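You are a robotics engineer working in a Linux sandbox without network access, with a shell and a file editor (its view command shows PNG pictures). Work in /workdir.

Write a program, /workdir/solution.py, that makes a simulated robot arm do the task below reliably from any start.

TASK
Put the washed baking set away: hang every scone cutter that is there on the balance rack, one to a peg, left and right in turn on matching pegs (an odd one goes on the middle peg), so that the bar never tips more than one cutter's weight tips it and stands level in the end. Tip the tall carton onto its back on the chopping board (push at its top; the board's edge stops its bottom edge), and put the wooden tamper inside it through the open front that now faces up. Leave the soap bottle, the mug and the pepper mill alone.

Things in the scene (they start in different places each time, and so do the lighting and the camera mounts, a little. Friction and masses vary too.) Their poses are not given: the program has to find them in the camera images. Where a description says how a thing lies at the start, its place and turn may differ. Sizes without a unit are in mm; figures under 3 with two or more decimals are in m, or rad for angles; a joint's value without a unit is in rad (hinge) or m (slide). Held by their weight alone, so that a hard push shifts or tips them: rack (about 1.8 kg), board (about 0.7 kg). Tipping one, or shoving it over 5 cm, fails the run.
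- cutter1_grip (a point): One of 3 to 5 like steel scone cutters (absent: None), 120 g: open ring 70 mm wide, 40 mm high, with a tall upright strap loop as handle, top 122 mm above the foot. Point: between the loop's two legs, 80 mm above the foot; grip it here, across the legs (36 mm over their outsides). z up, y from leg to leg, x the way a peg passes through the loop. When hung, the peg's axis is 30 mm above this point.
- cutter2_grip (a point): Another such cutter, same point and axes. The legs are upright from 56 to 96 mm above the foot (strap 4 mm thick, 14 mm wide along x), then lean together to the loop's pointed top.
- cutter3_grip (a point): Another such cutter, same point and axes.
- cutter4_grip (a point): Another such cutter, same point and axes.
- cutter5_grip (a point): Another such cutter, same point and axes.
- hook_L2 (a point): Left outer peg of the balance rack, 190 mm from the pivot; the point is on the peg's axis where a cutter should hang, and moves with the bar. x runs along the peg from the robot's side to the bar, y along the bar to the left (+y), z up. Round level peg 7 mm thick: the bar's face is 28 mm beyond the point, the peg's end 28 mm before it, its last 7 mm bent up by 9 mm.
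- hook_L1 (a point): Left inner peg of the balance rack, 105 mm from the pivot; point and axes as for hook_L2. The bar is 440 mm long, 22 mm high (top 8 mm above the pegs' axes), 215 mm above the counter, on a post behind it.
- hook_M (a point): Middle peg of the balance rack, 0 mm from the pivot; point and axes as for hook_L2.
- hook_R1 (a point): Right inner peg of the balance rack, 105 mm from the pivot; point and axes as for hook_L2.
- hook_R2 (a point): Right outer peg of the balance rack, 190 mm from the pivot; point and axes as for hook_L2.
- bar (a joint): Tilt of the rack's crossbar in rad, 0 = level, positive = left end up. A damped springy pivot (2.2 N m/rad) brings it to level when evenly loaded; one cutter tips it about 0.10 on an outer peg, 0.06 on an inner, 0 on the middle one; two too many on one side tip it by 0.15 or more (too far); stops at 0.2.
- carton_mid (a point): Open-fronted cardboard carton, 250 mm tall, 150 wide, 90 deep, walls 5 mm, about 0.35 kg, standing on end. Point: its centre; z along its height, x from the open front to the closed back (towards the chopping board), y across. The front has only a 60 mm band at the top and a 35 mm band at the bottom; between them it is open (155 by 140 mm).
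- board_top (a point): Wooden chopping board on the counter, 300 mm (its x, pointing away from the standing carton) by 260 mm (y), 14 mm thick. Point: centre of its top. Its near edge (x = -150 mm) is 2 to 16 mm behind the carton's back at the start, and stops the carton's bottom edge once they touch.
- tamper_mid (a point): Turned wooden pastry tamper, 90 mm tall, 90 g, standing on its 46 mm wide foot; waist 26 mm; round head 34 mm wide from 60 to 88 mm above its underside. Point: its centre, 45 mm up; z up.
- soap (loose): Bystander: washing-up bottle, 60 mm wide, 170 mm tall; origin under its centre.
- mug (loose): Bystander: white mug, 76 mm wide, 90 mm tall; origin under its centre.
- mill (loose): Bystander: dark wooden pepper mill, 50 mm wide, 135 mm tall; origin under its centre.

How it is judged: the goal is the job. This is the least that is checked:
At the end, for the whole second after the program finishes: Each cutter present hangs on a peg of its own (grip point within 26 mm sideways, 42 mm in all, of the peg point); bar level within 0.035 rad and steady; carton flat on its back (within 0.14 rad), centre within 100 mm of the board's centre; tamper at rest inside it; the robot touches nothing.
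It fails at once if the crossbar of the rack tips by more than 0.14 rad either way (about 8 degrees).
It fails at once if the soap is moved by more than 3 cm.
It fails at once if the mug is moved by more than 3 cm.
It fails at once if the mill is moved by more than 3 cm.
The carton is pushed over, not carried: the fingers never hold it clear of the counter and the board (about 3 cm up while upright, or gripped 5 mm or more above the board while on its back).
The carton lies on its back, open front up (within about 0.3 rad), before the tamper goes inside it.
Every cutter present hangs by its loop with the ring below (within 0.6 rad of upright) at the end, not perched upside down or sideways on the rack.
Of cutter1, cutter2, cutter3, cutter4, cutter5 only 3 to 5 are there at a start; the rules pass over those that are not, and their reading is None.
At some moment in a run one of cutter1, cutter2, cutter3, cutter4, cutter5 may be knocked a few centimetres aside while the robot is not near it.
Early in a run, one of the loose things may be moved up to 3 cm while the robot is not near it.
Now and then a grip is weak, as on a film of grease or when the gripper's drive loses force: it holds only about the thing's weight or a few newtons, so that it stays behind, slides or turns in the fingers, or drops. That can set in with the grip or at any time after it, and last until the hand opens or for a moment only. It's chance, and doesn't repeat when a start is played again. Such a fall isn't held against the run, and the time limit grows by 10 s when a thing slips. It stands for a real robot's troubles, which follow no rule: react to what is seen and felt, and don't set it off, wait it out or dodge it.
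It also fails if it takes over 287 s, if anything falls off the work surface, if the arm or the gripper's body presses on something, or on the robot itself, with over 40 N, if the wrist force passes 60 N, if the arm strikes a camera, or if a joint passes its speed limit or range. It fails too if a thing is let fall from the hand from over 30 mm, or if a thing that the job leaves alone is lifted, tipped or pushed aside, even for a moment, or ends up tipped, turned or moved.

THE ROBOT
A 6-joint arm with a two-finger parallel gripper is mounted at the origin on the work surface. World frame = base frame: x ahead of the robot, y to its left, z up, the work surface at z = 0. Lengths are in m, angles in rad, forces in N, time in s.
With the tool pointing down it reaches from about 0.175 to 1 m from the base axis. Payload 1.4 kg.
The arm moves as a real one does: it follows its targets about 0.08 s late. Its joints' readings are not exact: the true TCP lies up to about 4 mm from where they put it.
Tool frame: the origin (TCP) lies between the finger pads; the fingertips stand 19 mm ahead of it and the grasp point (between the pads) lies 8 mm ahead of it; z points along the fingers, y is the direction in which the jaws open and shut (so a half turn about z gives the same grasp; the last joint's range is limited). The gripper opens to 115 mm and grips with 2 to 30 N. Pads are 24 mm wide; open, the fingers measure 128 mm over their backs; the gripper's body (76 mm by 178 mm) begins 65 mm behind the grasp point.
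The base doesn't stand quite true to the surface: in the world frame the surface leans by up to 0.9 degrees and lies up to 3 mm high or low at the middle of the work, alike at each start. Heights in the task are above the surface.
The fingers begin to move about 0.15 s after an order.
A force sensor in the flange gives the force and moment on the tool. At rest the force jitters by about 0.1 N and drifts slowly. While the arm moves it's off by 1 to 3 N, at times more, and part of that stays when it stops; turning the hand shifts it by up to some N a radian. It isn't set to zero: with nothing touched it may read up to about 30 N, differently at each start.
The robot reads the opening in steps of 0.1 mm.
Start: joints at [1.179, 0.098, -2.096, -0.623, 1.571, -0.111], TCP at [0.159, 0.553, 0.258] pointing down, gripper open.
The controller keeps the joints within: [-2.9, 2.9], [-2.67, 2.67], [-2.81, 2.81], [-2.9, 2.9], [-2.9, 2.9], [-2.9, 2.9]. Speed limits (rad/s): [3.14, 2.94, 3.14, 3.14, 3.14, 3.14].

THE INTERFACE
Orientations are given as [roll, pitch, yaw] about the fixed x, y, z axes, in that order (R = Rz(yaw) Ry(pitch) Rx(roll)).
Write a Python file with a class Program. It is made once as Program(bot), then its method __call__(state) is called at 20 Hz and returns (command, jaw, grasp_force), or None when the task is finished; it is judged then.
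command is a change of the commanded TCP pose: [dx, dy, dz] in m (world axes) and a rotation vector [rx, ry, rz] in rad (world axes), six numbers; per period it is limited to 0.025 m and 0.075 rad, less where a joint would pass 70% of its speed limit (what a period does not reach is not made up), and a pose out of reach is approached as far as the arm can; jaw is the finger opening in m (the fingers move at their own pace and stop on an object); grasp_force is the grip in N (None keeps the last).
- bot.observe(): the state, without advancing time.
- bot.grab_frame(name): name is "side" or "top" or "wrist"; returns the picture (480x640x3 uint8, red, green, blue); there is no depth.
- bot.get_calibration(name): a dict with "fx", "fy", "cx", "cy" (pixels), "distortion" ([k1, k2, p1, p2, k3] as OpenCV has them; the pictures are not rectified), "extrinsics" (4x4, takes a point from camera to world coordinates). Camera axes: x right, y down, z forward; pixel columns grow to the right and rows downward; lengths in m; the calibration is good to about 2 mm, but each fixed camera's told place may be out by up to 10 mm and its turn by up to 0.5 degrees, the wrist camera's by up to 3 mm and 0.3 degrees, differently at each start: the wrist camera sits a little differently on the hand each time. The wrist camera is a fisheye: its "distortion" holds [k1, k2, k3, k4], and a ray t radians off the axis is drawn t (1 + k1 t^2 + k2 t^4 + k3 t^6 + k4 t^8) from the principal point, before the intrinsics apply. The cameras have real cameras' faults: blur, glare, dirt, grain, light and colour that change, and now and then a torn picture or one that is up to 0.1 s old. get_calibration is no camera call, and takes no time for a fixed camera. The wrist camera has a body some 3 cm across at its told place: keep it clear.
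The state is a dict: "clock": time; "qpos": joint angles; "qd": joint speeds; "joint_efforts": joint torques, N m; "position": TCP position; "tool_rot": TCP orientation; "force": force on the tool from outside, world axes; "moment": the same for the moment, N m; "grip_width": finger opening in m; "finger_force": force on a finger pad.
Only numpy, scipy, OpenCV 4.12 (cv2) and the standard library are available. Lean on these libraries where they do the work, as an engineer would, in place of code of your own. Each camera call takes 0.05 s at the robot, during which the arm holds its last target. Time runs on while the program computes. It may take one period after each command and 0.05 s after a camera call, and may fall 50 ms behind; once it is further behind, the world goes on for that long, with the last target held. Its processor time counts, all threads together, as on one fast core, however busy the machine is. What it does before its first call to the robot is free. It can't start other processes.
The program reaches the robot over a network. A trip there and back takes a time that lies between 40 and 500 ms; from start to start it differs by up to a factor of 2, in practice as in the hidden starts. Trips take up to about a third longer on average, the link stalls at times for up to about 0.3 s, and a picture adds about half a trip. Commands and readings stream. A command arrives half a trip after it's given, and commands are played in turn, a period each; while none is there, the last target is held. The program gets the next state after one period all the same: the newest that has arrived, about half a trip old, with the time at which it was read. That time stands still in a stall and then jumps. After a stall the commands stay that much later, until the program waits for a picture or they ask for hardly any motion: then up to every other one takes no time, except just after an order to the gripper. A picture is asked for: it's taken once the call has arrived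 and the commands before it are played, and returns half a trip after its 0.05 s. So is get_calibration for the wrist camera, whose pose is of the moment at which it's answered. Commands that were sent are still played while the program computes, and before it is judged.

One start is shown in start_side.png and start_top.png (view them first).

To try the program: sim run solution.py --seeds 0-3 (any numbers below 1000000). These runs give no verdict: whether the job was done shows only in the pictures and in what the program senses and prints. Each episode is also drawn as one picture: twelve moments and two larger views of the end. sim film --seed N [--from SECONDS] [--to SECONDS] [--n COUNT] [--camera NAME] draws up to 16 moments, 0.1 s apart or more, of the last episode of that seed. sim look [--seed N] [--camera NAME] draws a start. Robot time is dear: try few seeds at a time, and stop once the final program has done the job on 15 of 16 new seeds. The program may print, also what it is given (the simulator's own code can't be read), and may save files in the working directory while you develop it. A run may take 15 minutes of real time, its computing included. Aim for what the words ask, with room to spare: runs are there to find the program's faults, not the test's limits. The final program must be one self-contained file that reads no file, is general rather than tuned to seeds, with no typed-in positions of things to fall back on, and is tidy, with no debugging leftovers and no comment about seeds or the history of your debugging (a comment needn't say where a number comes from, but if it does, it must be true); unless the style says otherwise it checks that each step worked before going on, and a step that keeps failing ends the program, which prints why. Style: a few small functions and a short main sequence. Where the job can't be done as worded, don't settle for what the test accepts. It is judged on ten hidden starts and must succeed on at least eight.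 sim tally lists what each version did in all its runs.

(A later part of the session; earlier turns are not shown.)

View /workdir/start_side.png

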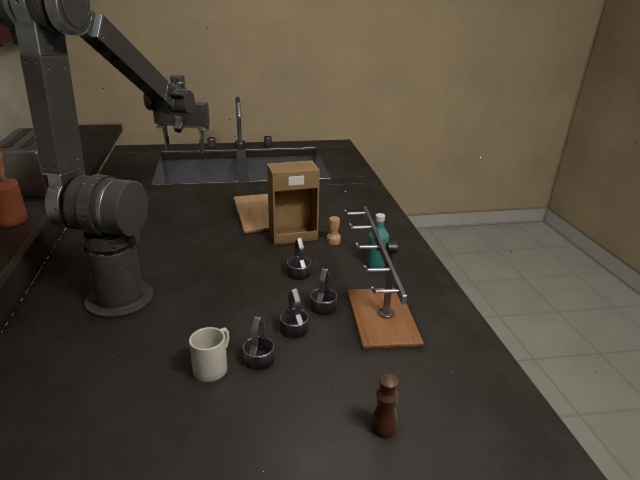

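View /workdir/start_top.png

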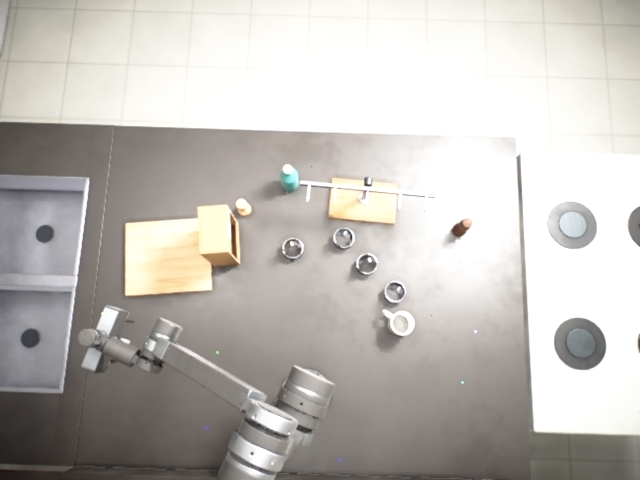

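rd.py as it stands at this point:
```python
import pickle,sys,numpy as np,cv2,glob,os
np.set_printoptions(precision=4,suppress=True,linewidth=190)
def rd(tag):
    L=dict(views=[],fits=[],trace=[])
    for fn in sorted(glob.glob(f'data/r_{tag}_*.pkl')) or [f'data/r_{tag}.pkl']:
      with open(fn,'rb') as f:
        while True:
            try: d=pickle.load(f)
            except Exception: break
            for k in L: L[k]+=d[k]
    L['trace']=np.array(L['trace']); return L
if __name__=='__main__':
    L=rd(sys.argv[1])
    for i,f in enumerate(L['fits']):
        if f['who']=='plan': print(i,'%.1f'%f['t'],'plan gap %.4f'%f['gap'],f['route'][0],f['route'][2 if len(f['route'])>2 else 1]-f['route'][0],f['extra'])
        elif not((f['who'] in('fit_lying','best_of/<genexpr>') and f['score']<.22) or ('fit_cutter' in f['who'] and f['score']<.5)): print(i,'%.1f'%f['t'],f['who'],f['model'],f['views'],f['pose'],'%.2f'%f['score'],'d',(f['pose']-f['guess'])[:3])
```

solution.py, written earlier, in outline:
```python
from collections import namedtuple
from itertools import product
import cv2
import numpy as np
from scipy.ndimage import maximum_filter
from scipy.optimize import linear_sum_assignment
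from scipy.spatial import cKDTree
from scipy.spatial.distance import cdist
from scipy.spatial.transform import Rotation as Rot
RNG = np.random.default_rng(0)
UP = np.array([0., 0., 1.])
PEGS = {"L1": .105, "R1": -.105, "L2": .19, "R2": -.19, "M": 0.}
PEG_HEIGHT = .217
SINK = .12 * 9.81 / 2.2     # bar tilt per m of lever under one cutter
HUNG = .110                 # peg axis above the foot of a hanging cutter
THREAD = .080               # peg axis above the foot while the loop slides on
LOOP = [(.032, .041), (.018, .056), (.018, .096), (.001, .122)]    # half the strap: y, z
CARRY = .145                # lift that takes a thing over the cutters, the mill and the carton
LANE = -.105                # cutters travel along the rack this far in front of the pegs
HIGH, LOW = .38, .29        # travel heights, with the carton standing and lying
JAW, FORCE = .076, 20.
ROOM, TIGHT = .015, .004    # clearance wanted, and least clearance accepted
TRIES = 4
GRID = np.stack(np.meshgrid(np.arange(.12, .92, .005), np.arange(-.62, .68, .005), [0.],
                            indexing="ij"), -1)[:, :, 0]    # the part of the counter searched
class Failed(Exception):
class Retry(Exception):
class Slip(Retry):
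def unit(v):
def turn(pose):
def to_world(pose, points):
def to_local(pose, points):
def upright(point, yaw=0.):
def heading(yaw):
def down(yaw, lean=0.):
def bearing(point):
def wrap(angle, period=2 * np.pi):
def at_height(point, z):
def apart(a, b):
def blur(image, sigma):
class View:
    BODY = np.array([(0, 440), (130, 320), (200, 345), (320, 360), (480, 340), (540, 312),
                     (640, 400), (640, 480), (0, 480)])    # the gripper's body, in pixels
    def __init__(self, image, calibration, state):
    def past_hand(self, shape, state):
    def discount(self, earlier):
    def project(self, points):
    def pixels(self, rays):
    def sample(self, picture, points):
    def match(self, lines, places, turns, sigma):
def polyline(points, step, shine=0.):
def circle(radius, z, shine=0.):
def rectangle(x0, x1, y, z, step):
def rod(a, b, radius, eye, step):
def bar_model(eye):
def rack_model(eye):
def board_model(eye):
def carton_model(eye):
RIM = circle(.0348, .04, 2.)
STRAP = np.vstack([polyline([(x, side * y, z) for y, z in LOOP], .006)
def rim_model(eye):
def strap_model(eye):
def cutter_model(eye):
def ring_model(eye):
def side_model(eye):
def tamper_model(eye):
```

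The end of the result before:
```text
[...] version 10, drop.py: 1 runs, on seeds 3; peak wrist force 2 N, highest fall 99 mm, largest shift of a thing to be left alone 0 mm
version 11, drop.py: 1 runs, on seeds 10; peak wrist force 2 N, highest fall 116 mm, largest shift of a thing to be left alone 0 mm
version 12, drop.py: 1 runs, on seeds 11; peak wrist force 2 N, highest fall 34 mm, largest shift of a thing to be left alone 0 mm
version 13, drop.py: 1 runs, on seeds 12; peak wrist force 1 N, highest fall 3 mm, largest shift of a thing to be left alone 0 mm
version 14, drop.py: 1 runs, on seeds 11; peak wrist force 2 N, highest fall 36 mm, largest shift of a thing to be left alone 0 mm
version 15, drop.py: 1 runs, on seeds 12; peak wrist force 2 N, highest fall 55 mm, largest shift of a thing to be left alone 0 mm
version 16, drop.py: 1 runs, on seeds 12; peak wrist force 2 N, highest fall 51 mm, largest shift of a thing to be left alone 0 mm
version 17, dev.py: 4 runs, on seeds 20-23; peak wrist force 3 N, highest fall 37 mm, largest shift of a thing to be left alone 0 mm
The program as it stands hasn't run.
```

```bash
cd /workdir && for t in 15570015 15490018 12500324 14540173; do echo == $t; python3 rd.py $t | grep -E "held_pose"; done; cat show.py t9.py | head -60
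```

```text
== 15570015
30 42.1 check_hold/held_pose tamper_model [13] [0.6442 0.2586 0.0496 0.     0.     0.    ] 0.36 d [-0.0011  0.0001  0.0011]
31 42.1 check_hold/held_pose tamper_model [13] [ 0.6446  0.2584  0.0488  0.     -0.0078  0.    ] 0.37 d [-0.0007 -0.0001  0.0253]
32 45.3 check_hold/held_pose tamper_model [14] [0.4164 0.3851 0.1447 0.     0.     0.    ] 0.33 d [-0.0013 -0.0001  0.0012]
33 45.3 check_hold/held_pose tamper_model [14] [ 0.4164  0.3848  0.143   0.     -0.0118  0.    ] 0.33 d [-0.0013 -0.0004  0.0245]
49 61.4 check_hold/held_pose cutter_model [20] [ 0.5577  0.0407  0.0482  0.     -0.      0.066 ] 0.41 d [-0.0021 -0.0004 -0.001 ]
50 61.4 check_hold/held_pose cutter_model [20] [0.5575 0.0408 0.0486 0.     0.0037 0.066 ] 0.41 d [-0.0023 -0.0004  0.0244]
52 65.1 check_hold/held_pose cutter_model [22] [ 0.552  -0.0398  0.1434  0.     -0.     -0.0643] 0.41 d [-0.0026  0.0001 -0.0008]
53 65.1 check_hold/held_pose cutter_model [22] [ 0.5518 -0.0396  0.1435  0.      0.0056 -0.0643] 0.42 d [-0.0028  0.0003  0.0243]
65 82.4 check_hold/held_pose cutter_model [28] [ 0.5236 -0.3684  0.0516  0.      0.      0.0924] 0.43 d [-0.0012  0.0001 -0.0008]
66 82.4 check_hold/held_pose cutter_model [28] [ 0.5229 -0.3684  0.0516  0.      0.0064  0.0924] 0.44 d [-0.0018  0.0001  0.0242]
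68 86.1 check_hold/held_pose cutter_model [30] [ 0.5403 -0.248   0.1471  0.     -0.     -0.0656] 0.39 d [-0.0012  0.0004 -0.0004]
69 86.1 check_hold/held_pose cutter_model [30] [ 0.5398 -0.2479  0.1477  0.      0.0053 -0.0656] 0.40 d [-0.0017  0.0006  0.0252]
90 115.1 check_hold/held_pose cutter_model [43] [ 0.4697 -0.2277  0.0513  0.      0.      0.0924] 0.41 d [-0.0008  0.0003 -0.0013]
91 115.1 check_hold/held_pose cutter_model [43] [ 0.4701 -0.2278  0.0509  0.     -0.0077  0.0924] 0.41 d [-0.0005  0.0002  0.0233]
93 119.0 check_hold/held_pose cutter_model [45] [ 0.5591  0.0449  0.1469  0.      0.     -0.0654] 0.42 d [-0.0012  0.0001 -0.0007]
94 119.0 check_hold/held_pose cutter_model [45] [ 0.5596  0.0447  0.146   0.     -0.0131 -0.0654] 0.43 d [-0.0007 -0.0001  0.0234]
107 134.8 check_hold/held_pose cutter_model [51] [ 0.4126 -0.0808  0.0497  0.      0.     -0.3828] 0.41 d [-0.0006  0.0006 -0.0008]
108 134.8 check_hold/held_pose cutter_model [51] [ 0.4135 -0.0812  0.0487  0.     -0.0195 -0.3828] 0.44 d [0.0003 0.0002 0.0232]
110 138.6 check_hold/held_pose cutter_model [53] [ 0.5355 -0.3309  0.1454  0.      0.     -0.0636] 0.38 d [-0.0008  0.0011 -0.0002]
111 138.6 check_hold/held_pose cutter_model [53] [ 0.536  -0.331   0.1436  0.     -0.0151 -0.0636] 0.40 d [-0.0004  0.001   0.0231]
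== 15490018
31 41.6 check_hold/held_pose tamper_model [13] [0.6562 0.1648 0.0498 0.     0.     0.    ] 0.36 d [-0.0003  0.0007  0.002 ]
32 41.6 check_hold/held_pose tamper_model [13] [ 0.6492  0.1647  0.017   0.     -0.0698  0.    ] 0.40 d [-0.0073  0.0007 -0.0058]
33 43.0 recover/held_pose tamper_model [14] [0.6563 0.1651 0.0505 0.     0.     0.    ] 0.35 d [-0.0002  0.0011  0.0027]
34 43.0 recover/held_pose tamper_model [14] [ 0.6491  0.1647  0.016   0.     -0.0748  0.    ] 0.40 d [-0.0074  0.0007 -0.0068]
57 68.0 check_hold/held_pose tamper_model [23] [0.6569 0.1641 0.0502 0.     0.     0.    ] 0.35 d [0.0003 0.0005 0.0015]
58 68.0 check_hold/held_pose tamper_model [23] [ 0.6503  0.1643  0.02    0.     -0.0607  0.    ] 0.37 d [-0.0063  0.0008 -0.0037]
59 71.5 check_hold/held_pose tamper_model [24] [0.4647 0.3649 0.1375 0.     0.     0.    ] 0.22 d [-0.007  -0.0009 -0.0062]
60 71.5 check_hold/held_pose tamper_model [24] [ 0.4609  0.3674  0.1204  0.     -0.1005  0.    ] 0.29 d [-0.0108  0.0016  0.0017]
61 72.9 recover/held_pose tamper_model [25] [0.4643 0.3649 0.1368 0.     0.     0.    ] 0.23 d [-0.0074 -0.0008 -0.0068]
62 72.9 recover/held_pose tamper_model [25] [0.4657 0.3669 0.146  0.     0.0721 0.    ] 0.32 d [-0.0059  0.0012  0.0273]
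86 101.0 check_hold/held_pose tamper_model [34] [0.3715 0.1079 0.0472 0.     0.     0.    ] 0.38 d [-0.0016 -0.0003 -0.0006]
87 101.0 check_hold/held_pose tamper_model [34] [ 0.3715  0.1076  0.0466  0.     -0.0062  0.    ] 0.38 d [-0.0016 -0.0006  0.0238]
88 104.4 check_hold/held_pose tamper_model [35] [0.4722 0.3672 0.1459 0.     0.     0.    ] 0.26 d [0.0005 0.0015 0.0031]
89 104.4 check_hold/held_pose tamper_model [35] [0.4709 0.3668 0.1469 0.     0.0219 0.    ] 0.29 d [-0.0008  0.0011  0.0291]
106 120.0 check_hold/held_pose cutter_model [41] [ 0.5346  0.0184  0.0505  0.      0.     -0.0396] 0.34 d [-0.0023  0.0002  0.0014]
107 120.0 check_hold/held_pose cutter_model [41] [ 0.535   0.0183  0.0493  0.     -0.0103 -0.0396] 0.34 d [-0.002   0.0001  0.0252]
109 123.2 check_hold/held_pose cutter_model [43] [ 0.5593 -0.0343  0.146   0.      0.     -0.2408] 0.38 d [-0.0027  0.0007  0.0019]
110 123.2 check_hold/held_pose cutter_model [43] [ 0.5598 -0.0345  0.1451  0.     -0.0102 -0.2408] 0.38 d [-0.0022  0.0006  0.026 ]
123 138.7 check_hold/held_pose cutter_model [49] [ 0.5053 -0.0781  0.0505  0.      0.      0.066 ] 0.37 d [-0.0019  0.0005  0.0001]
124 138.7 check_hold/held_pose cutter_model [49] [ 0.5063 -0.0781  0.0497  0.     -0.0196  0.066 ] 0.39 d [-0.001   0.0005  0.0243]
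126 142.2 check_hold/held_pose cutter_model [51] [ 0.5112 -0.2376  0.1464  0.      0.     -0.2397] 0.41 d [-0.0019  0.0017  0.0009]
127 142.2 check_hold/held_pose cutter_model [51] [ 0.5121 -0.2379  0.1447  0.     -0.0237 -0.2397] 0.43 d [-0.001   0.0014  0.0243]
148 172.2 check_hold/held_pose cutter_model [64] [ 0.4199 -0.2936  0.0529  0.      0.      0.0132] 0.38 d [-0.0007  0.0007  0.0004]
149 172.2 check_hold/held_pose cutter_model [64] [ 0.4207 -0.2938  0.0517  0.     -0.0203  0.0132] 0.41 d [0.0001 0.0004 0.0241]
151 176.6 check_hold/held_pose cutter_model [66] [ 0.5805  0.0476  0.148   0.      0.     -0.241 ] 0.39 d [-0.0015  0.0003  0.0005]
152 176.6 check_hold/held_pose cutter_model [66] [ 0.5816  0.0473  0.1472  0.     -0.0184 -0.241 ] 0.41 d [-0.0004 -0.      0.0246]
165 193.2 check_hold/held_pose cutter_model [72] [ 0.4339 -0.1654  0.0509  0.      0.     -0.4092] 0.38 d [-0.002   0.0014 -0.0001]
166 193.2 check_hold/held_pose cutter_model [72] [ 0.4346 -0.1656  0.0495  0.     -0.0152 -0.4092] 0.39 d [-0.0013  0.0012  0.0234]
168 196.9 check_hold/held_pose cutter_model [74] [ 0.4917 -0.321   0.1469  0.      0.     -0.2375] 0.36 d [-0.002   0.0013  0.0009]
169 196.9 check_hold/held_pose cutter_model [74] [ 0.4926 -0.3213  0.1456  0.     -0.017  -0.2375] 0.37 d [-0.0011  0.0009  0.0245]
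182 213.6 check_hold/held_pose cutter_model [80] [ 0.3641 -0.4102  0.0541  0.      0.     -0.7524] 0.41 d [-0.0002  0.0015  0.0015]
183 213.6 check_hold/held_pose cutter_model [80] [ 0.3646 -0.4111  0.0525  0.     -0.025  -0.7524] 0.46 d [0.0003 0.0006 0.0248]
185 217.7 check_hold/held_pose cutter_model [82] [ 0.5343 -0.1384  0.1506  0.      0.     -0.233 ] 0.37 d [-0.0012  0.0008  0.0029]
186 217.7 check_hold/held_pose cutter_model [82] [ 0.5349 -0.1385  0.1487  0.     -0.0217 -0.233 ] 0.41 d [-0.0005  0.0007  0.026 ]
== 12500324
32 42.8 check_hold/held_pose tamper_model [13] [0.6786 0.1468 0.0501 0.     0.     0.    ] 0.28 d [-0.0013  0.0011  0.0029]
33 42.8 check_hold/held_pose tamper_model [13] [ 0.6772  0.1419  0.0039  0.     -0.0376  0.    ] 0.35 d [-0.0027 -0.0038 -0.0183]
34 44.2 recover/held_pose tamper_model [14] [0.6786 0.1469 0.0502 0.     0.     0.    ] 0.28 d [-0.0013  0.0012  0.0029]
35 44.2 recover/held_pose tamper_model [14] [ 0.6772  0.1421  0.0033  0.     -0.0396  0.    ] 0.35 d [-0.0027 -0.0037 -0.0189]
59 69.0 check_hold/held_pose tamper_model [23] [ 0.6777  0.1456  0.0499  0.     -0.      0.    ] 0.30 d [-0.0012  0.0011  0.0022]
60 69.0 check_hold/held_pose tamper_model [23] [ 0.6764  0.1412  0.0029  0.     -0.0305  0.    ] 0.36 d [-0.0025 -0.0033 -0.0198]
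61 70.4 recover/held_pose tamper_model [24] [ 0.6777  0.1455  0.0498  0.     -0.      0.    ] 0.30 d [-0.0012  0.001   0.002 ]
62 70.4 recover/held_pose tamper_model [24] [ 0.6763  0.141   0.0033  0.     -0.0311  0.    ] 0.36 d [-0.0026 -0.0035 -0.0194]
85 95.0 check_hold/held_pose tamper_model [33] [0.6761 0.1433 0.0498 0.     0.     0.    ] 0.29 d [-0.0013  0.0011  0.0022]
86 95.0 check_hold/held_pose tamper_model [33] [ 0.675   0.139   0.0012  0.     -0.033   0.    ] 0.36 d [-0.0024 -0.0033 -0.0214]
87 96.3 recover/held_pose tamper_model [34] [0.6763 0.1434 0.0503 0.     0.     0.    ] 0.29 d [-0.0011  0.0012  0.0027]
88 96.3 recover/held_pose tamper_model [34] [ 0.6749  0.1389  0.0025  0.     -0.0308  0.    ] 0.36 d [-0.0025 -0.0033 -0.0201]
111 120.9 check_hold/held_pose tamper_model [43] [0.6757 0.1415 0.0503 0.     0.     0.    ] 0.30 d [-0.0009  0.001   0.0026]
112 120.9 check_hold/held_pose tamper_model [43] [ 0.6744  0.1372  0.0035  0.     -0.0259  0.    ] 0.36 d [-0.0022 -0.0033 -0.0193]
== 14540173
75 86.9 check_hold/held_pose tamper_model [29] [0.6854 0.1094 0.0538 0.     0.     0.    ] 0.30 d [-0.0025  0.0003  0.0036]
76 86.9 check_hold/held_pose tamper_model [29] [ 0.6857  0.1052  0.0161  0.     -0.0072  0.    ] 0.26 d [-0.0022 -0.0039 -0.0091]
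77 90.6 check_hold/held_pose tamper_model [30] [0.5228 0.4094 0.1472 0.     0.     0.    ] 0.24 d [-0.0024  0.      0.0019]
78 90.6 check_hold/held_pose tamper_model [30] [ 0.5233  0.4038  0.1027  0.     -0.0162  0.    ] 0.25 d [-0.0019 -0.0055 -0.0175]
96 109.0 check_hold/held_pose cutter_model [36] [ 0.3723 -0.3446  0.0503  0.      0.      0.1188] 0.37 d [-0.0021  0.0007 -0.0037]
97 109.0 check_hold/held_pose cutter_model [36] [ 0.372  -0.3453  0.051   0.      0.0062  0.1188] 0.37 d [-0.0024 -0.      0.022 ]
99 113.7 check_hold/held_pose cutter_model [38] [ 0.4604 -0.0607  0.1462  0.      0.     -0.3731] 0.36 d [-0.0022  0.0011 -0.0028]
100 113.7 check_hold/held_pose cutter_model [38] [ 0.4606 -0.0609  0.1461  0.     -0.0024 -0.3731] 0.36 d [-0.0021  0.0009  0.0221]
114 131.1 check_hold/held_pose cutter_model [44] [ 0.4996  0.0228  0.0478 -0.      0.     -0.2772] 0.36 d [-0.004   0.0008 -0.0038]
115 131.1 check_hold/held_pose cutter_model [44] [ 0.4996  0.0227  0.0478 -0.      0.     -0.2772] 0.36 d [-0.004   0.0008  0.0213]
117 135.5 check_hold/held_pose cutter_model [46] [ 0.383  -0.2531  0.1439  0.     -0.     -0.3755] 0.38 d [-0.0037  0.0017 -0.0026]
118 135.5 check_hold/held_pose cutter_model [46] [ 0.3832 -0.2531  0.144   0.     -0.0045 -0.3755] 0.38 d [-0.0035  0.0016  0.0225]
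140 166.0 check_hold/held_pose cutter_model [59] [ 0.3667 -0.185   0.0509  0.     -0.      0.6996] 0.15 d [-0.0033 -0.0005 -0.0016]
141 166.0 check_hold/held_pose cutter_model [59] [ 0.3734 -0.1801  0.0428  0.     -0.0355  0.6996] 0.18 d [0.0035 0.0045 0.0153]
142 167.3 recover/held_pose cutter_model [60] [ 0.3668 -0.1852  0.0516  0.     -0.      0.6996] 0.16 d [-0.0031 -0.0007 -0.001 ]
143 167.3 recover/held_pose cutter_model [60] [ 0.3724 -0.1807  0.0441  0.     -0.0321  0.6996] 0.18 d [0.0025 0.0039 0.0165]
163 196.0 check_hold/held_pose cutter_model [71] [ 0.3643 -0.1837  0.0512 -0.     -0.      0.6732] 0.16 d [-0.0032 -0.0005 -0.002 ]
164 196.0 check_hold/held_pose cutter_model [71] [ 0.3696 -0.1795  0.0445 -0.     -0.0331  0.6732] 0.18 d [0.0021 0.0037 0.0163]
165 200.5 recover/held_pose cutter_model [72] [ 0.4551  0.0075  0.1456 -0.0004  0.0059 -0.2736] 0.15 d [-0.002   0.0008 -0.0016]
166 200.5 recover/held_pose cutter_model [72] [ 0.4622  0.0009  0.1017 -0.0004  0.0748 -0.2736] 0.22 d [ 0.0051 -0.0058 -0.0205]
188 229.2 check_hold/held_pose cutter_model [83] [ 0.3836  0.027   0.0499  0.      0.     -0.2508] 0.47 d [-0.0012  0.0012 -0.0003]
189 229.2 check_hold/held_pose cutter_model [83] [ 0.3844  0.0267  0.0489  0.     -0.0154 -0.2508] 0.48 d [-0.0004  0.0008  0.0236]
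191 232.4 check_hold/held_pose cutter_model [85] [ 0.4927  0.0184  0.1467  0.      0.     -0.3724] 0.46 d [-0.0006  0.001   0.0014]
192 232.4 check_hold/held_pose cutter_model [85] [ 0.4931  0.0181  0.1452  0.     -0.0146 -0.3724] 0.48 d [-0.0003  0.0007  0.0249]
import pickle,cv2,numpy as np,sys
ids={1:1211,2:1361,3:1487,4:1230,5:1332,6:1586}
def load(s): return pickle.load(open(f'data/d_{ids[s]}.pkl','rb'))
def mont(ims,n,f):
    ims=list(ims)
    while len(ims)%n: ims.append(ims[0]*0)
    cv2.imwrite(f,np.vstack([np.hstack(ims[i:i+n]) for i in range(0,len(ims),n)])[...,::-1])
if __name__=='__main__':
    mont([v['im'] for v in load(1)[4:]],3,'a.png')
    mont([load(s)[7]['im'] for s in ids],3,'b.png')
from solution import *
from rd import *
from show import mont
import time
def overlay(v,im,items,k=2):
    im=cv2.resize(im,None,fx=k,fy=k,interpolation=cv2.INTER_CUBIC)
    for m,p in items:
        L=m(to_local(p,v.eye))
        for c in (v.project(to_world(p,(L[:,:3]+L[:,3:6])/2))+.5)*k-.5: cv2.circle(im,tuple(int(round(q)) for q in c),1,(0,255,0),-1)
    return im
def ring_model(eye):
    rims=np.vstack([circle(.035,0),circle(.035,.04)])
    near=(rims[:,:2]@eye[:2]>0)|((rims[:,2]>.02)==(eye[2]>.02))
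    return np.vstack([rims[near],rod((0,0,0),(0,0,.04),.035,eye,.006)])
def fallen_model(eye): return np.vstack([ring_model(eye),STRAP[::2]])
if __name__=='__main__':
  L=rd(15860315);out=[]
  for idx in (range(58,64),range(20,26)):
    W=[View(d['im'],d['cal'],d['st']) for d in [L['views'][i] for i in idx]]
    t=time.process_time()
    H=coloured(W,(-.3,.3,1),(.035,.06),outside(upright((.42,.42,0),1.5),.2,.15))
    it=[]
    for p in peaks(H,12):
        Wn=nearest(W,p,3)
        q,s=fit(ring_model,Wn,np.r_[p[:2],.037,np.pi/2,0,0],[.035,.035,0,0,0,np.pi],(3,2,1.2),2500)
        r=[]
        for flip in (0,1):
            g=q.copy()
            if flip: g[:3]=to_world(q,(0,0,.04));g[5]+=np.pi
            g,_=fit(strap_model,Wn,g,[0,0,0,0,np.pi/2,0],(1.2,),40)
            r.append(fit(fallen_model,Wn,g,[.003,.003,.004,.05,.1,.05],(1.2,.7),100))
        b=max(r,key=lambda a:a[1])
        print(p[:2],'%.2f'%H[tuple(np.argwhere((GRID==p).all(-1))[0])],q,'%.2f'%s,b[0],'%.2f %.2f'%(r[0][1],r[1][1]));it.append((b[1],b[0]))
    print(time.process_time()-t)
    it=[(fallen_model,p) for s,p in sorted(it,key=lambda a:-a[0])[:3]]
    out+=[overlay(W[k],L['views'][idx[k]]['im'],it)[:600,200:1100] for k in (1,2)]
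  mont(out,2,'a.png')
  W=[View(d['im'],d['cal'],d['st']) for d in L['views'][70:72]]
  for p in peaks(ringed(W,circle(.0348,.05,2.)),4): print(p,fit(rim_model,W,upright(p+.008*UP),[.01,.01,.008,.3,.3,0],(2,1.2,.7,.7),1500))
```

```bash
cd /workdir && cat > t16.py <<'E'
from t9 import *
import solution as S
out=[]
for tag,ii in ((12500324,(32,33)),(15490018,(31,32)),(15490018,(59,62)),(14540173,(140,141))):
    L=rd(tag)
    f=L['fits'][ii[0]];d=L['views'][f['views'][-1]];v=View(d['im'],d['cal'],d['st'])
    c=v.project(f['point'][None])[0]
    crop=lambda im:im[int(c[1]*3)-330:int(c[1]*3)+150,int(c[0]*3)-240:int(c[0]*3)+240]
    out.append(crop(overlay(v,d['im'],[],3)))
    for i in ii:
        f=L['fits'][i]
        out.append(crop(overlay(v,d['im'],[(getattr(S,f['model']),f['pose'])],3)))
mont(out,3,'a.png')
E
python3 t16.py
```

View /workdir/a.png

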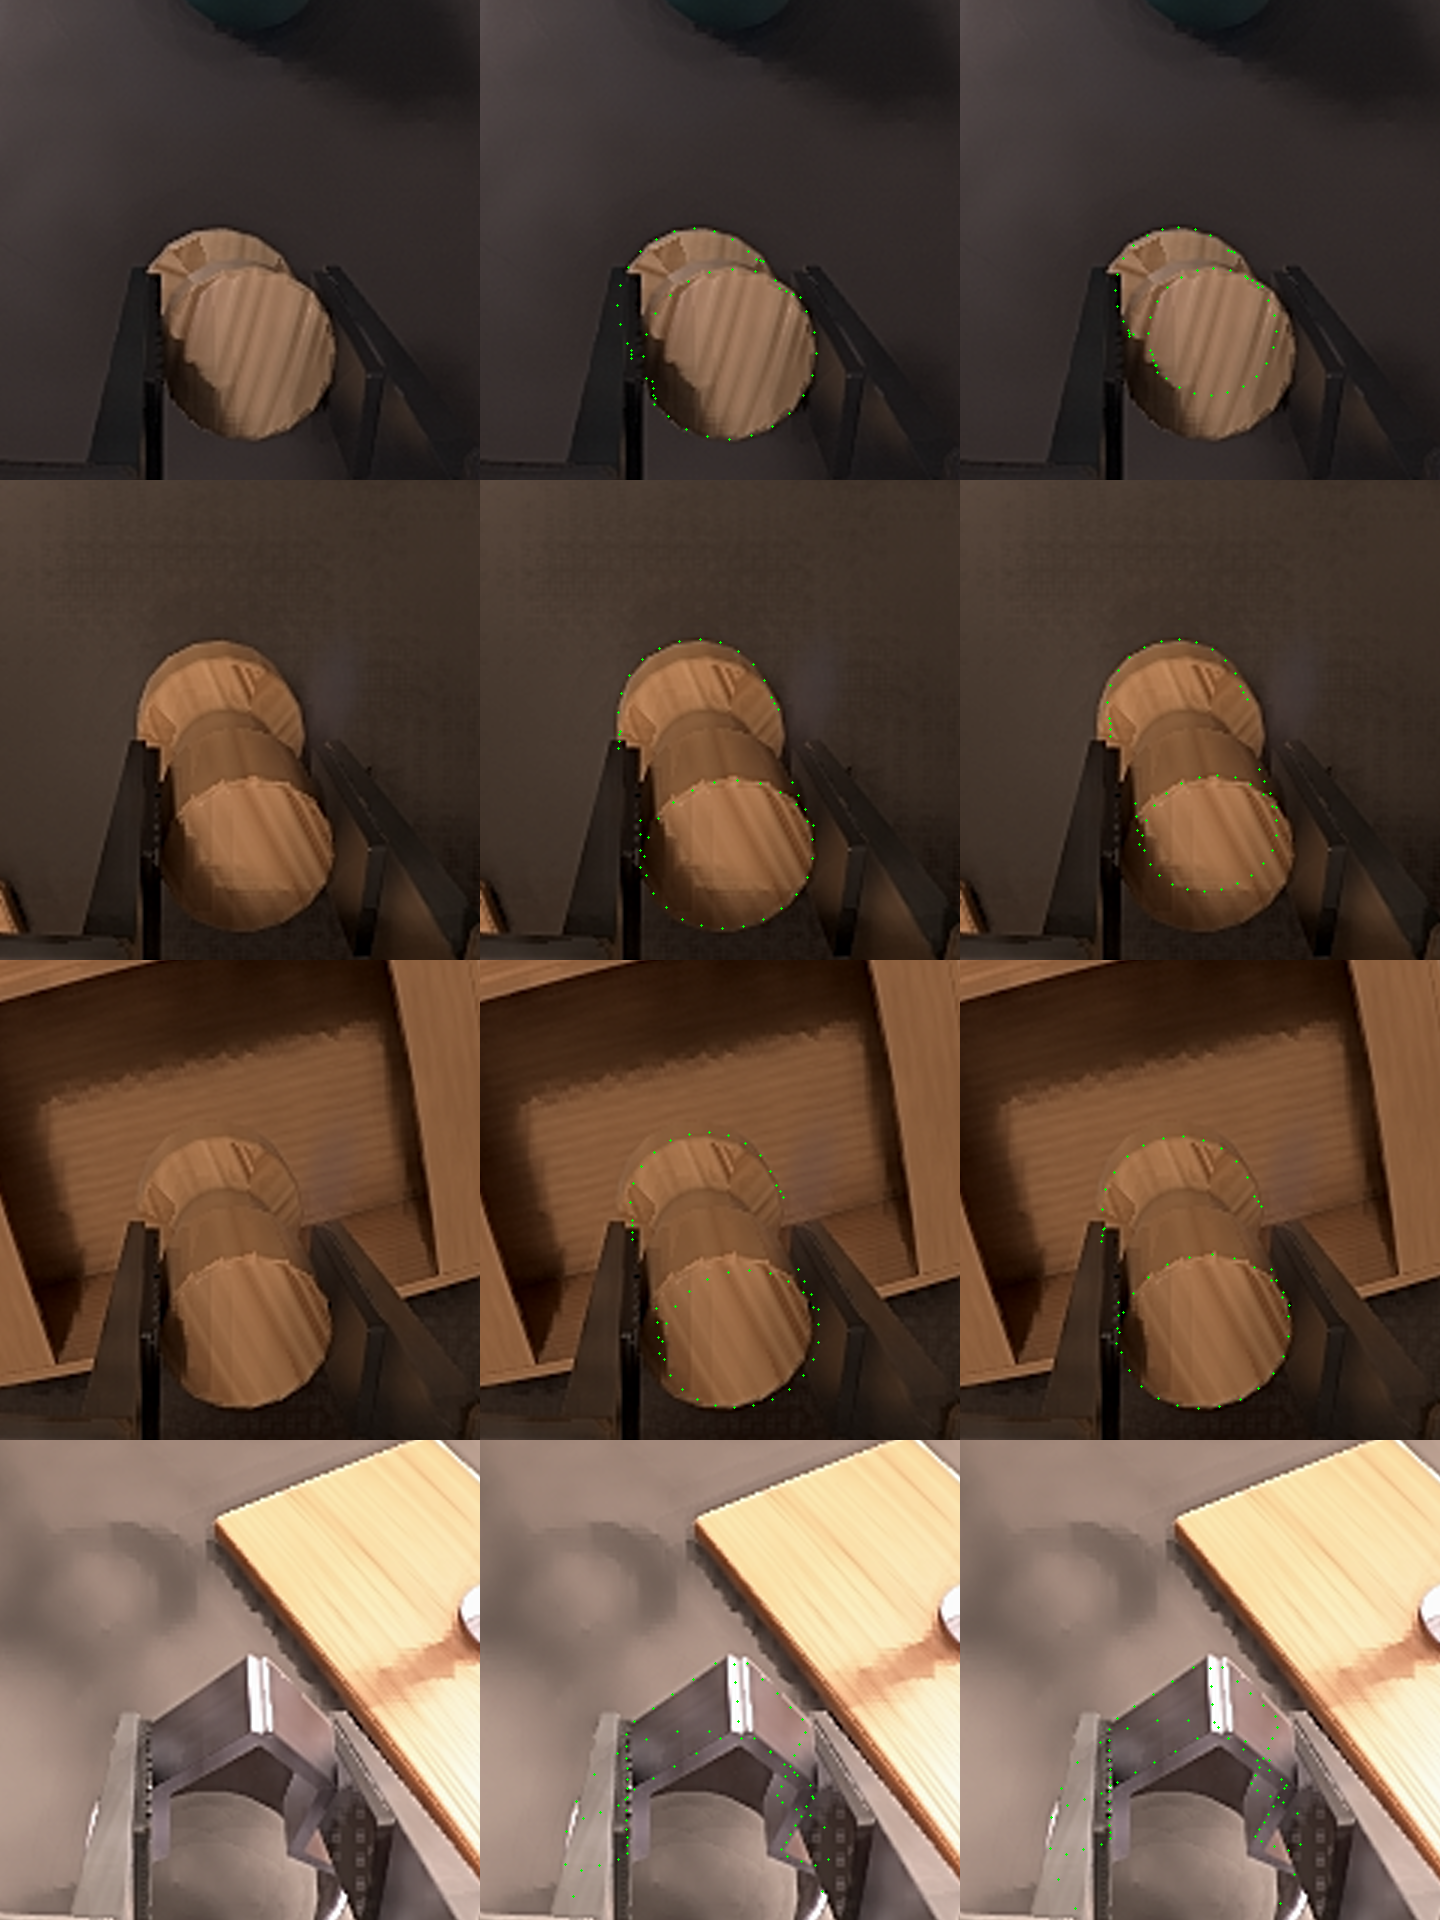

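```bash
cd /workdir && sim look --seed 23 --camera top; ls -t pics | head -3; cat t5.py | head -50; cat t15.py | head -40
```

```bash
cd /workdir && python3 rd.py 14540173 | grep -E "fit_cutter|plan|rack|byst" | sed -n 1,70p
```

```text
picture: /workdir/pics/look_14.png
look_14.png
film_28_23.png
film_28_22.png
from solution import *
import time
np.set_printoptions(precision=3,suppress=True,linewidth=170)
r=np.random.default_rng(1)
class B:pass
worst=[];t=time.process_time();leans=[]
for k in range(150):
    p=Program(None); p.rack=np.array([r.uniform(.56,.65),r.uniform(-.26,-.1),.217,0,0,r.uniform(-.33,.15)])
    p.bystanders=column_spheres(np.array([.8,.05,0]),.038,.17); p.cutters=[];p.carton=np.array([.45,r.uniform(.26,.45),.058,0,np.pi/2,1.5]);p.bystanders=np.vstack([p.bystanders,column_spheres(np.array([r.uniform(.2,.33),r.uniform(-.45,-.3),0]),.065,.09)])
    n=r.integers(3,6)
    while len(p.cutters)<n:
        c=upright([r.uniform(.35,.55),r.uniform(-.49,.07),0],r.uniform(-.72,.72)); l=to_local(p.rack,c[:3])
        if np.hypot(max(0,-.021-l[0]),max(0,abs(l[1])-.12))<.06 or l[0]>0 or any(apart(c,d)<.09 for d in p.cutters): continue
        p.cutters.append(c)
    w=[]
    while p.cutters:
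        peg=p.next_peg();i=p.choose_cutter();g,o=p.plan_cutter(p.cutters[i]);w.append((g,*to_local(p.rack,p.cutters[i][:3])[:2],p.cutters[i][5]-p.rack[5],o[2],len(p.hung)));leans.append(o[2])
        p.hung[peg]=upright(p.hook(peg)-HUNG*UP,p.rack[5]);del p.cutters[i]
    worst.append(min(w))
worst=np.array(sorted(worst));print(worst[:25],(time.process_time()-t)/150,np.unique(leans,return_counts=True))
from solution import *
import time
np.set_printoptions(precision=3,suppress=True,linewidth=170)
r=np.random.default_rng(1);R=[]
while len(R)<150:
    p=Program(None); p.rack=np.array([r.uniform(.56,.65),r.uniform(-.15,-.02),.217,0,0,r.uniform(-.33,.25)])
    p.carton=np.array([.42,r.uniform(.3,.45),.058,0,np.pi/2,1.5]);p.board=upright(p.carton[:3]+[0,.06,-.044],1.5);p.bystanders=[np.array(a) for a in ([r.uniform(.76,.86),r.uniform(0,.2),0],[.6,-.53,0],[.25,-.36,0])]
    t=upright([r.uniform(.57,.73),r.uniform(.05,.26),0]);l=to_local(p.rack,t[:3])
    if l[1]<.17 or apart(t,p.bystanders[0])<.085 or to_local(p.board,t[:3])[1]>-.17: continue
    t0=time.process_time()
    way=p.plan_pick(TAMPER,t,tamper_options(TAMPER,t,(0,)),2*ROOM)
    if way[0]<ROOM: way=p.plan_pick(TAMPER,t,tamper_options(TAMPER,t,(0,.3,-.3,.6,-.6,-.85)))
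    R.append([way[0],*l[:2],apart(t,p.bystanders[0]),*way[2].as_euler('xyz')[1:],time.process_time()-t0])
R=np.array(sorted(R));print(R[:16],(R[:,0]>TIGHT).mean())
```

```text
6 29.4 find_rack/search rack_model [7, 9, 8, 6] [ 0.4967 -0.1879  0.217   0.      0.     -0.375 ] 0.43 d [-0.1233 -0.0379  0.    ]
7 29.4 find_rack/search rack_model [7, 9, 8, 6] [ 0.4963 -0.188   0.2205  0.      0.     -0.3712] 0.62 d [-0.0004 -0.0001  0.0035]
8 29.4 find_rack bar_model [8, 9, 7, 11] [ 0.4961 -0.1876  0.2202 -0.0127  0.     -0.3738] 0.59 d [-0.0001  0.0005 -0.0003]
10 29.4 bystanders  [] [ 0.815  0.045  0.605 -0.52   0.235 -0.395] 0.00 d [0.815 0.045 0.605]
11 29.4 find_cutters/fit_cutter rim_model [11, 10, 9] [ 0.374  -0.3455  0.0042  0.      0.      0.    ] 1.49 d [-0.001  -0.0005  0.0042]
12 29.4 find_cutters/fit_cutter rim_model [7, 6, 8] [ 0.5031  0.022  -0.0014  0.      0.      0.    ] 1.60 d [-0.0019  0.002  -0.0014]
13 29.4 find_cutters/fit_cutter rim_model [8, 7, 9] [ 0.4091 -0.1273  0.0008  0.      0.      0.    ] 1.40 d [-0.0009 -0.0023  0.0008]
14 29.4 find_cutters/fit_cutter rim_model [10, 9, 11] [ 0.5362 -0.4345  0.0057  0.      0.      0.    ] 1.47 d [-0.0038  0.0005  0.0057]
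28 29.4 plan gap 0.0063 [0.6891 0.1068 0.0712] [0.   0.   0.05] [3.1416 0.     0.7538]
29 29.4 plan gap 0.0150 [0.6891 0.1068 0.0712] [0.   0.   0.05] [ 3.1416 -0.3     0.1538]
32 54.6 bystanders  [] [ 0.815  0.045  0.605 -0.52   0.235 -0.395] 0.00 d [0.815 0.045 0.605]
33 54.6 find_cutters/fit_cutter rim_model [16, 19, 17] [ 0.3694 -0.1848  0.0009  0.      0.      0.    ] 1.46 d [-0.0006  0.0002  0.0009]
34 54.6 find_cutters/fit_cutter rim_model [19, 18, 17] [ 0.374  -0.3454  0.0036  0.      0.      0.    ] 1.51 d [-0.001  -0.0004  0.0036]
35 54.6 find_cutters/fit_cutter rim_model [15, 14, 16] [ 0.5031  0.0222 -0.0017  0.      0.      0.    ] 1.61 d [-0.0019  0.0022 -0.0017]
36 54.6 find_cutters/fit_cutter rim_model [18, 17, 19] [ 0.5362 -0.4343  0.0058  0.      0.      0.    ] 1.48 d [-0.0038  0.0007  0.0058]
50 54.6 plan gap 0.0068 [0.6882 0.1078 0.0717] [0.   0.   0.05] [ 3.1416 -0.     -0.7446]
51 54.6 plan gap 0.0150 [0.6882 0.1078 0.0717] [0.   0.   0.05] [ 3.1416 -0.3     0.1554]
54 77.5 bystanders  [] [ 0.815  0.045  0.605 -0.52   0.235 -0.395] 0.00 d [0.815 0.045 0.605]
55 77.5 find_cutters/fit_cutter rim_model [24, 27, 25] [ 0.3693 -0.1848  0.001   0.      0.      0.    ] 1.44 d [-0.0007  0.0002  0.001 ]
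56 77.5 find_cutters/fit_cutter rim_model [27, 26, 25] [ 0.374  -0.3454  0.004   0.      0.      0.    ] 1.50 d [-0.001  -0.0004  0.004 ]
57 77.5 find_cutters/fit_cutter rim_model [23, 22, 24] [ 0.5031  0.022  -0.0014  0.      0.      0.    ] 1.61 d [-0.0019  0.002  -0.0014]
58 77.5 find_cutters/fit_cutter rim_model [26, 25, 27] [ 0.5362 -0.4345  0.0051  0.      0.      0.    ] 1.47 d [-0.0038  0.0005  0.0051]
72 77.5 plan gap 0.0082 [0.6879 0.1091 0.0722] [0.   0.   0.05] [ 3.1416  0.     -0.7427]
73 77.5 plan gap 0.0150 [0.6879 0.1091 0.0722] [0.   0.   0.05] [ 3.1416 -0.3     0.1573]
85 96.7 plan gap -0.0090 [ 0.5362 -0.4345  0.0871] [0.   0.   0.05] [ 3.1416  0.     -0.0396]
86 96.7 plan gap 0.0150 [ 0.374  -0.3454  0.086 ] [0.   0.   0.05] [ 3.1416 -0.6     0.1452]
87 102.1 find_cutters/fit_cutter rim_model [34, 33] [ 0.3744 -0.3453  0.004   0.      0.      0.    ] 1.80 d [-0.0006 -0.0003  0.004 ]
88 102.1 find_cutters/fit_cutter rim_model [33, 34] [ 0.502   0.0224 -0.003   0.      0.      0.    ] 1.54 d [ 0.002   0.0024 -0.003 ]
89 102.1 find_cutters/fit_cutter rim_model [33, 34] [ 0.3688 -0.1852  0.0031  0.      0.      0.    ] 1.36 d [-0.0012 -0.0002  0.0031]
93 102.1 find_cutters/fit_cutter rim_model [34, 33] [ 0.5388 -0.4351  0.0057  0.      0.      0.    ] 0.53 d [-0.0012 -0.0001  0.0057]
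94 102.1 plan gap 0.0150 [ 0.3744 -0.3453  0.086 ] [0.   0.   0.05] [ 3.1416 -0.6     0.1188]
103 120.9 plan gap -0.0110 [ 0.5362 -0.4345  0.0871] [0.   0.   0.05] [ 3.1416  0.     -0.0396]
104 120.9 plan gap 0.0150 [0.502  0.0224 0.079 ] [0.   0.   0.05] [ 3.1416 -0.6    -0.33  ]
105 124.0 find_cutters/fit_cutter rim_model [42, 41] [0.5036 0.0219 0.0015 0.     0.     0.    ] 1.82 d [-0.0014  0.0019  0.0015]
106 124.0 find_cutters/fit_cutter rim_model [42, 41] [ 0.3712 -0.1832  0.004   0.      0.      0.    ] 1.11 d [0.0012 0.0018 0.004 ]
112 124.0 plan gap 0.0150 [0.5036 0.0219 0.0835] [0.   0.   0.05] [ 3.1416 -0.6    -0.2772]
122 153.3 bystanders  [] [ 0.81   0.05   0.605 -0.52   0.235 -0.395] 0.00 d [0.81  0.05  0.605]
123 153.3 find_cutters/fit_cutter rim_model [52, 49, 51] [ 0.3692 -0.1847  0.0013  0.      0.      0.    ] 1.44 d [-0.0008  0.0003  0.0013]
124 153.3 find_cutters/fit_cutter rim_model [50, 51, 49] [ 0.5365 -0.4346  0.0059  0.      0.      0.    ] 1.41 d [-0.0035  0.0004  0.0059]
129 153.3 plan gap -0.0081 [ 0.5365 -0.4346  0.0879] [0.   0.   0.05] [ 3.1416  0.     -0.0396]
130 153.3 plan gap 0.0150 [ 0.3692 -0.1847  0.0833] [0.   0.   0.05] [ 3.1416 -0.85    0.6996]
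131 158.8 find_cutters/fit_cutter rim_model [57, 56] [ 0.3699 -0.1846  0.0025  0.      0.      0.    ] 1.86 d [-0.0001  0.0004  0.0025]
132 158.8 find_cutters/fit_cutter rim_model [57, 56] [ 0.538  -0.4344  0.0065  0.      0.      0.    ] 0.84 d [-0.002   0.0056  0.0065]
138 158.8 plan gap 0.0150 [ 0.3699 -0.1846  0.0845] [0.   0.   0.05] [ 3.1416 -0.85    0.6996]
145 183.3 bystanders  [] [ 0.815  0.045  0.605 -0.52   0.235 -0.395] 0.00 d [0.815 0.045 0.605]
146 183.3 find_cutters/fit_cutter rim_model [64, 61, 63] [ 0.3664 -0.1835  0.0012  0.      0.      0.    ] 1.54 d [0.0014 0.0015 0.0012]
147 183.3 find_cutters/fit_cutter rim_model [62, 63, 61] [ 0.5362 -0.4346  0.0063  0.      0.      0.    ] 1.43 d [-0.0038  0.0004  0.0063]
152 183.3 plan gap -0.0074 [ 0.5362 -0.4346  0.0883] [0.   0.   0.05] [ 3.1416  0.     -0.0396]
153 183.3 plan gap 0.0150 [ 0.3664 -0.1835  0.0832] [0.   0.   0.05] [ 3.1416 -0.6     0.6732]
154 188.9 find_cutters/fit_cutter rim_model [69, 68] [ 0.3675 -0.1832  0.0032  0.      0.      0.    ] 1.85 d [-0.0025  0.0018  0.0032]
155 188.9 find_cutters/fit_cutter rim_model [69, 68] [ 0.5384 -0.4351  0.0061  0.      0.      0.    ] 0.86 d [-0.0016  0.0049  0.0061]
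161 188.9 plan gap 0.0150 [ 0.3675 -0.1832  0.0852] [0.   0.   0.05] [ 3.1416 -0.85    0.6732]
167 200.5 plan gap 0.0150 [0.39   0.03   0.1372] [0.     0.     0.1528] [ 3.141  -0.8441 -0.2732]
170 217.8 bystanders  [] [ 0.81   0.045  0.605 -0.52   0.235 -0.395] 0.00 d [0.81  0.045 0.605]
171 217.8 find_cutters/fit_cutter rim_model [74, 75, 76] [ 0.3839  0.0254 -0.0012  0.      0.      0.    ] 1.39 d [-0.0011  0.0004 -0.0012]
172 217.8 find_cutters/fit_cutter rim_model [78, 77, 79] [ 0.5363 -0.4344  0.0058  0.      0.      0.    ] 1.47 d [-0.0037  0.0006  0.0058]
177 217.8 plan gap -0.0079 [ 0.5363 -0.4344  0.0878] [0.   0.   0.05] [ 3.1416  0.     -0.066 ]
178 217.8 plan gap 0.0150 [0.3839 0.0254 0.0808] [0.   0.   0.05] [ 3.1416  0.     -0.2772]
179 223.3 find_cutters/fit_cutter rim_model [81, 80] [0.3848 0.0258 0.0003 0.     0.     0.    ] 1.85 d [-0.0002  0.0008  0.0003]
186 223.3 plan gap 0.0150 [0.3848 0.0258 0.0823] [0.   0.   0.05] [ 3.1416  0.     -0.2508]
195 239.4 plan gap -0.0110 [ 0.5363 -0.4344  0.0878] [0.   0.   0.05] [ 3.1416  0.     -0.066 ]
196 243.6 find_cutters/fit_cutter rim_model [89, 88] [ 0.5362 -0.434   0.0039  0.      0.      0.    ] 1.86 d [0.0012 0.001  0.0039]
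201 243.6 plan gap -0.0110 [ 0.5362 -0.434   0.0859] [0.   0.   0.05] [ 3.1416  0.     -0.0396]
```

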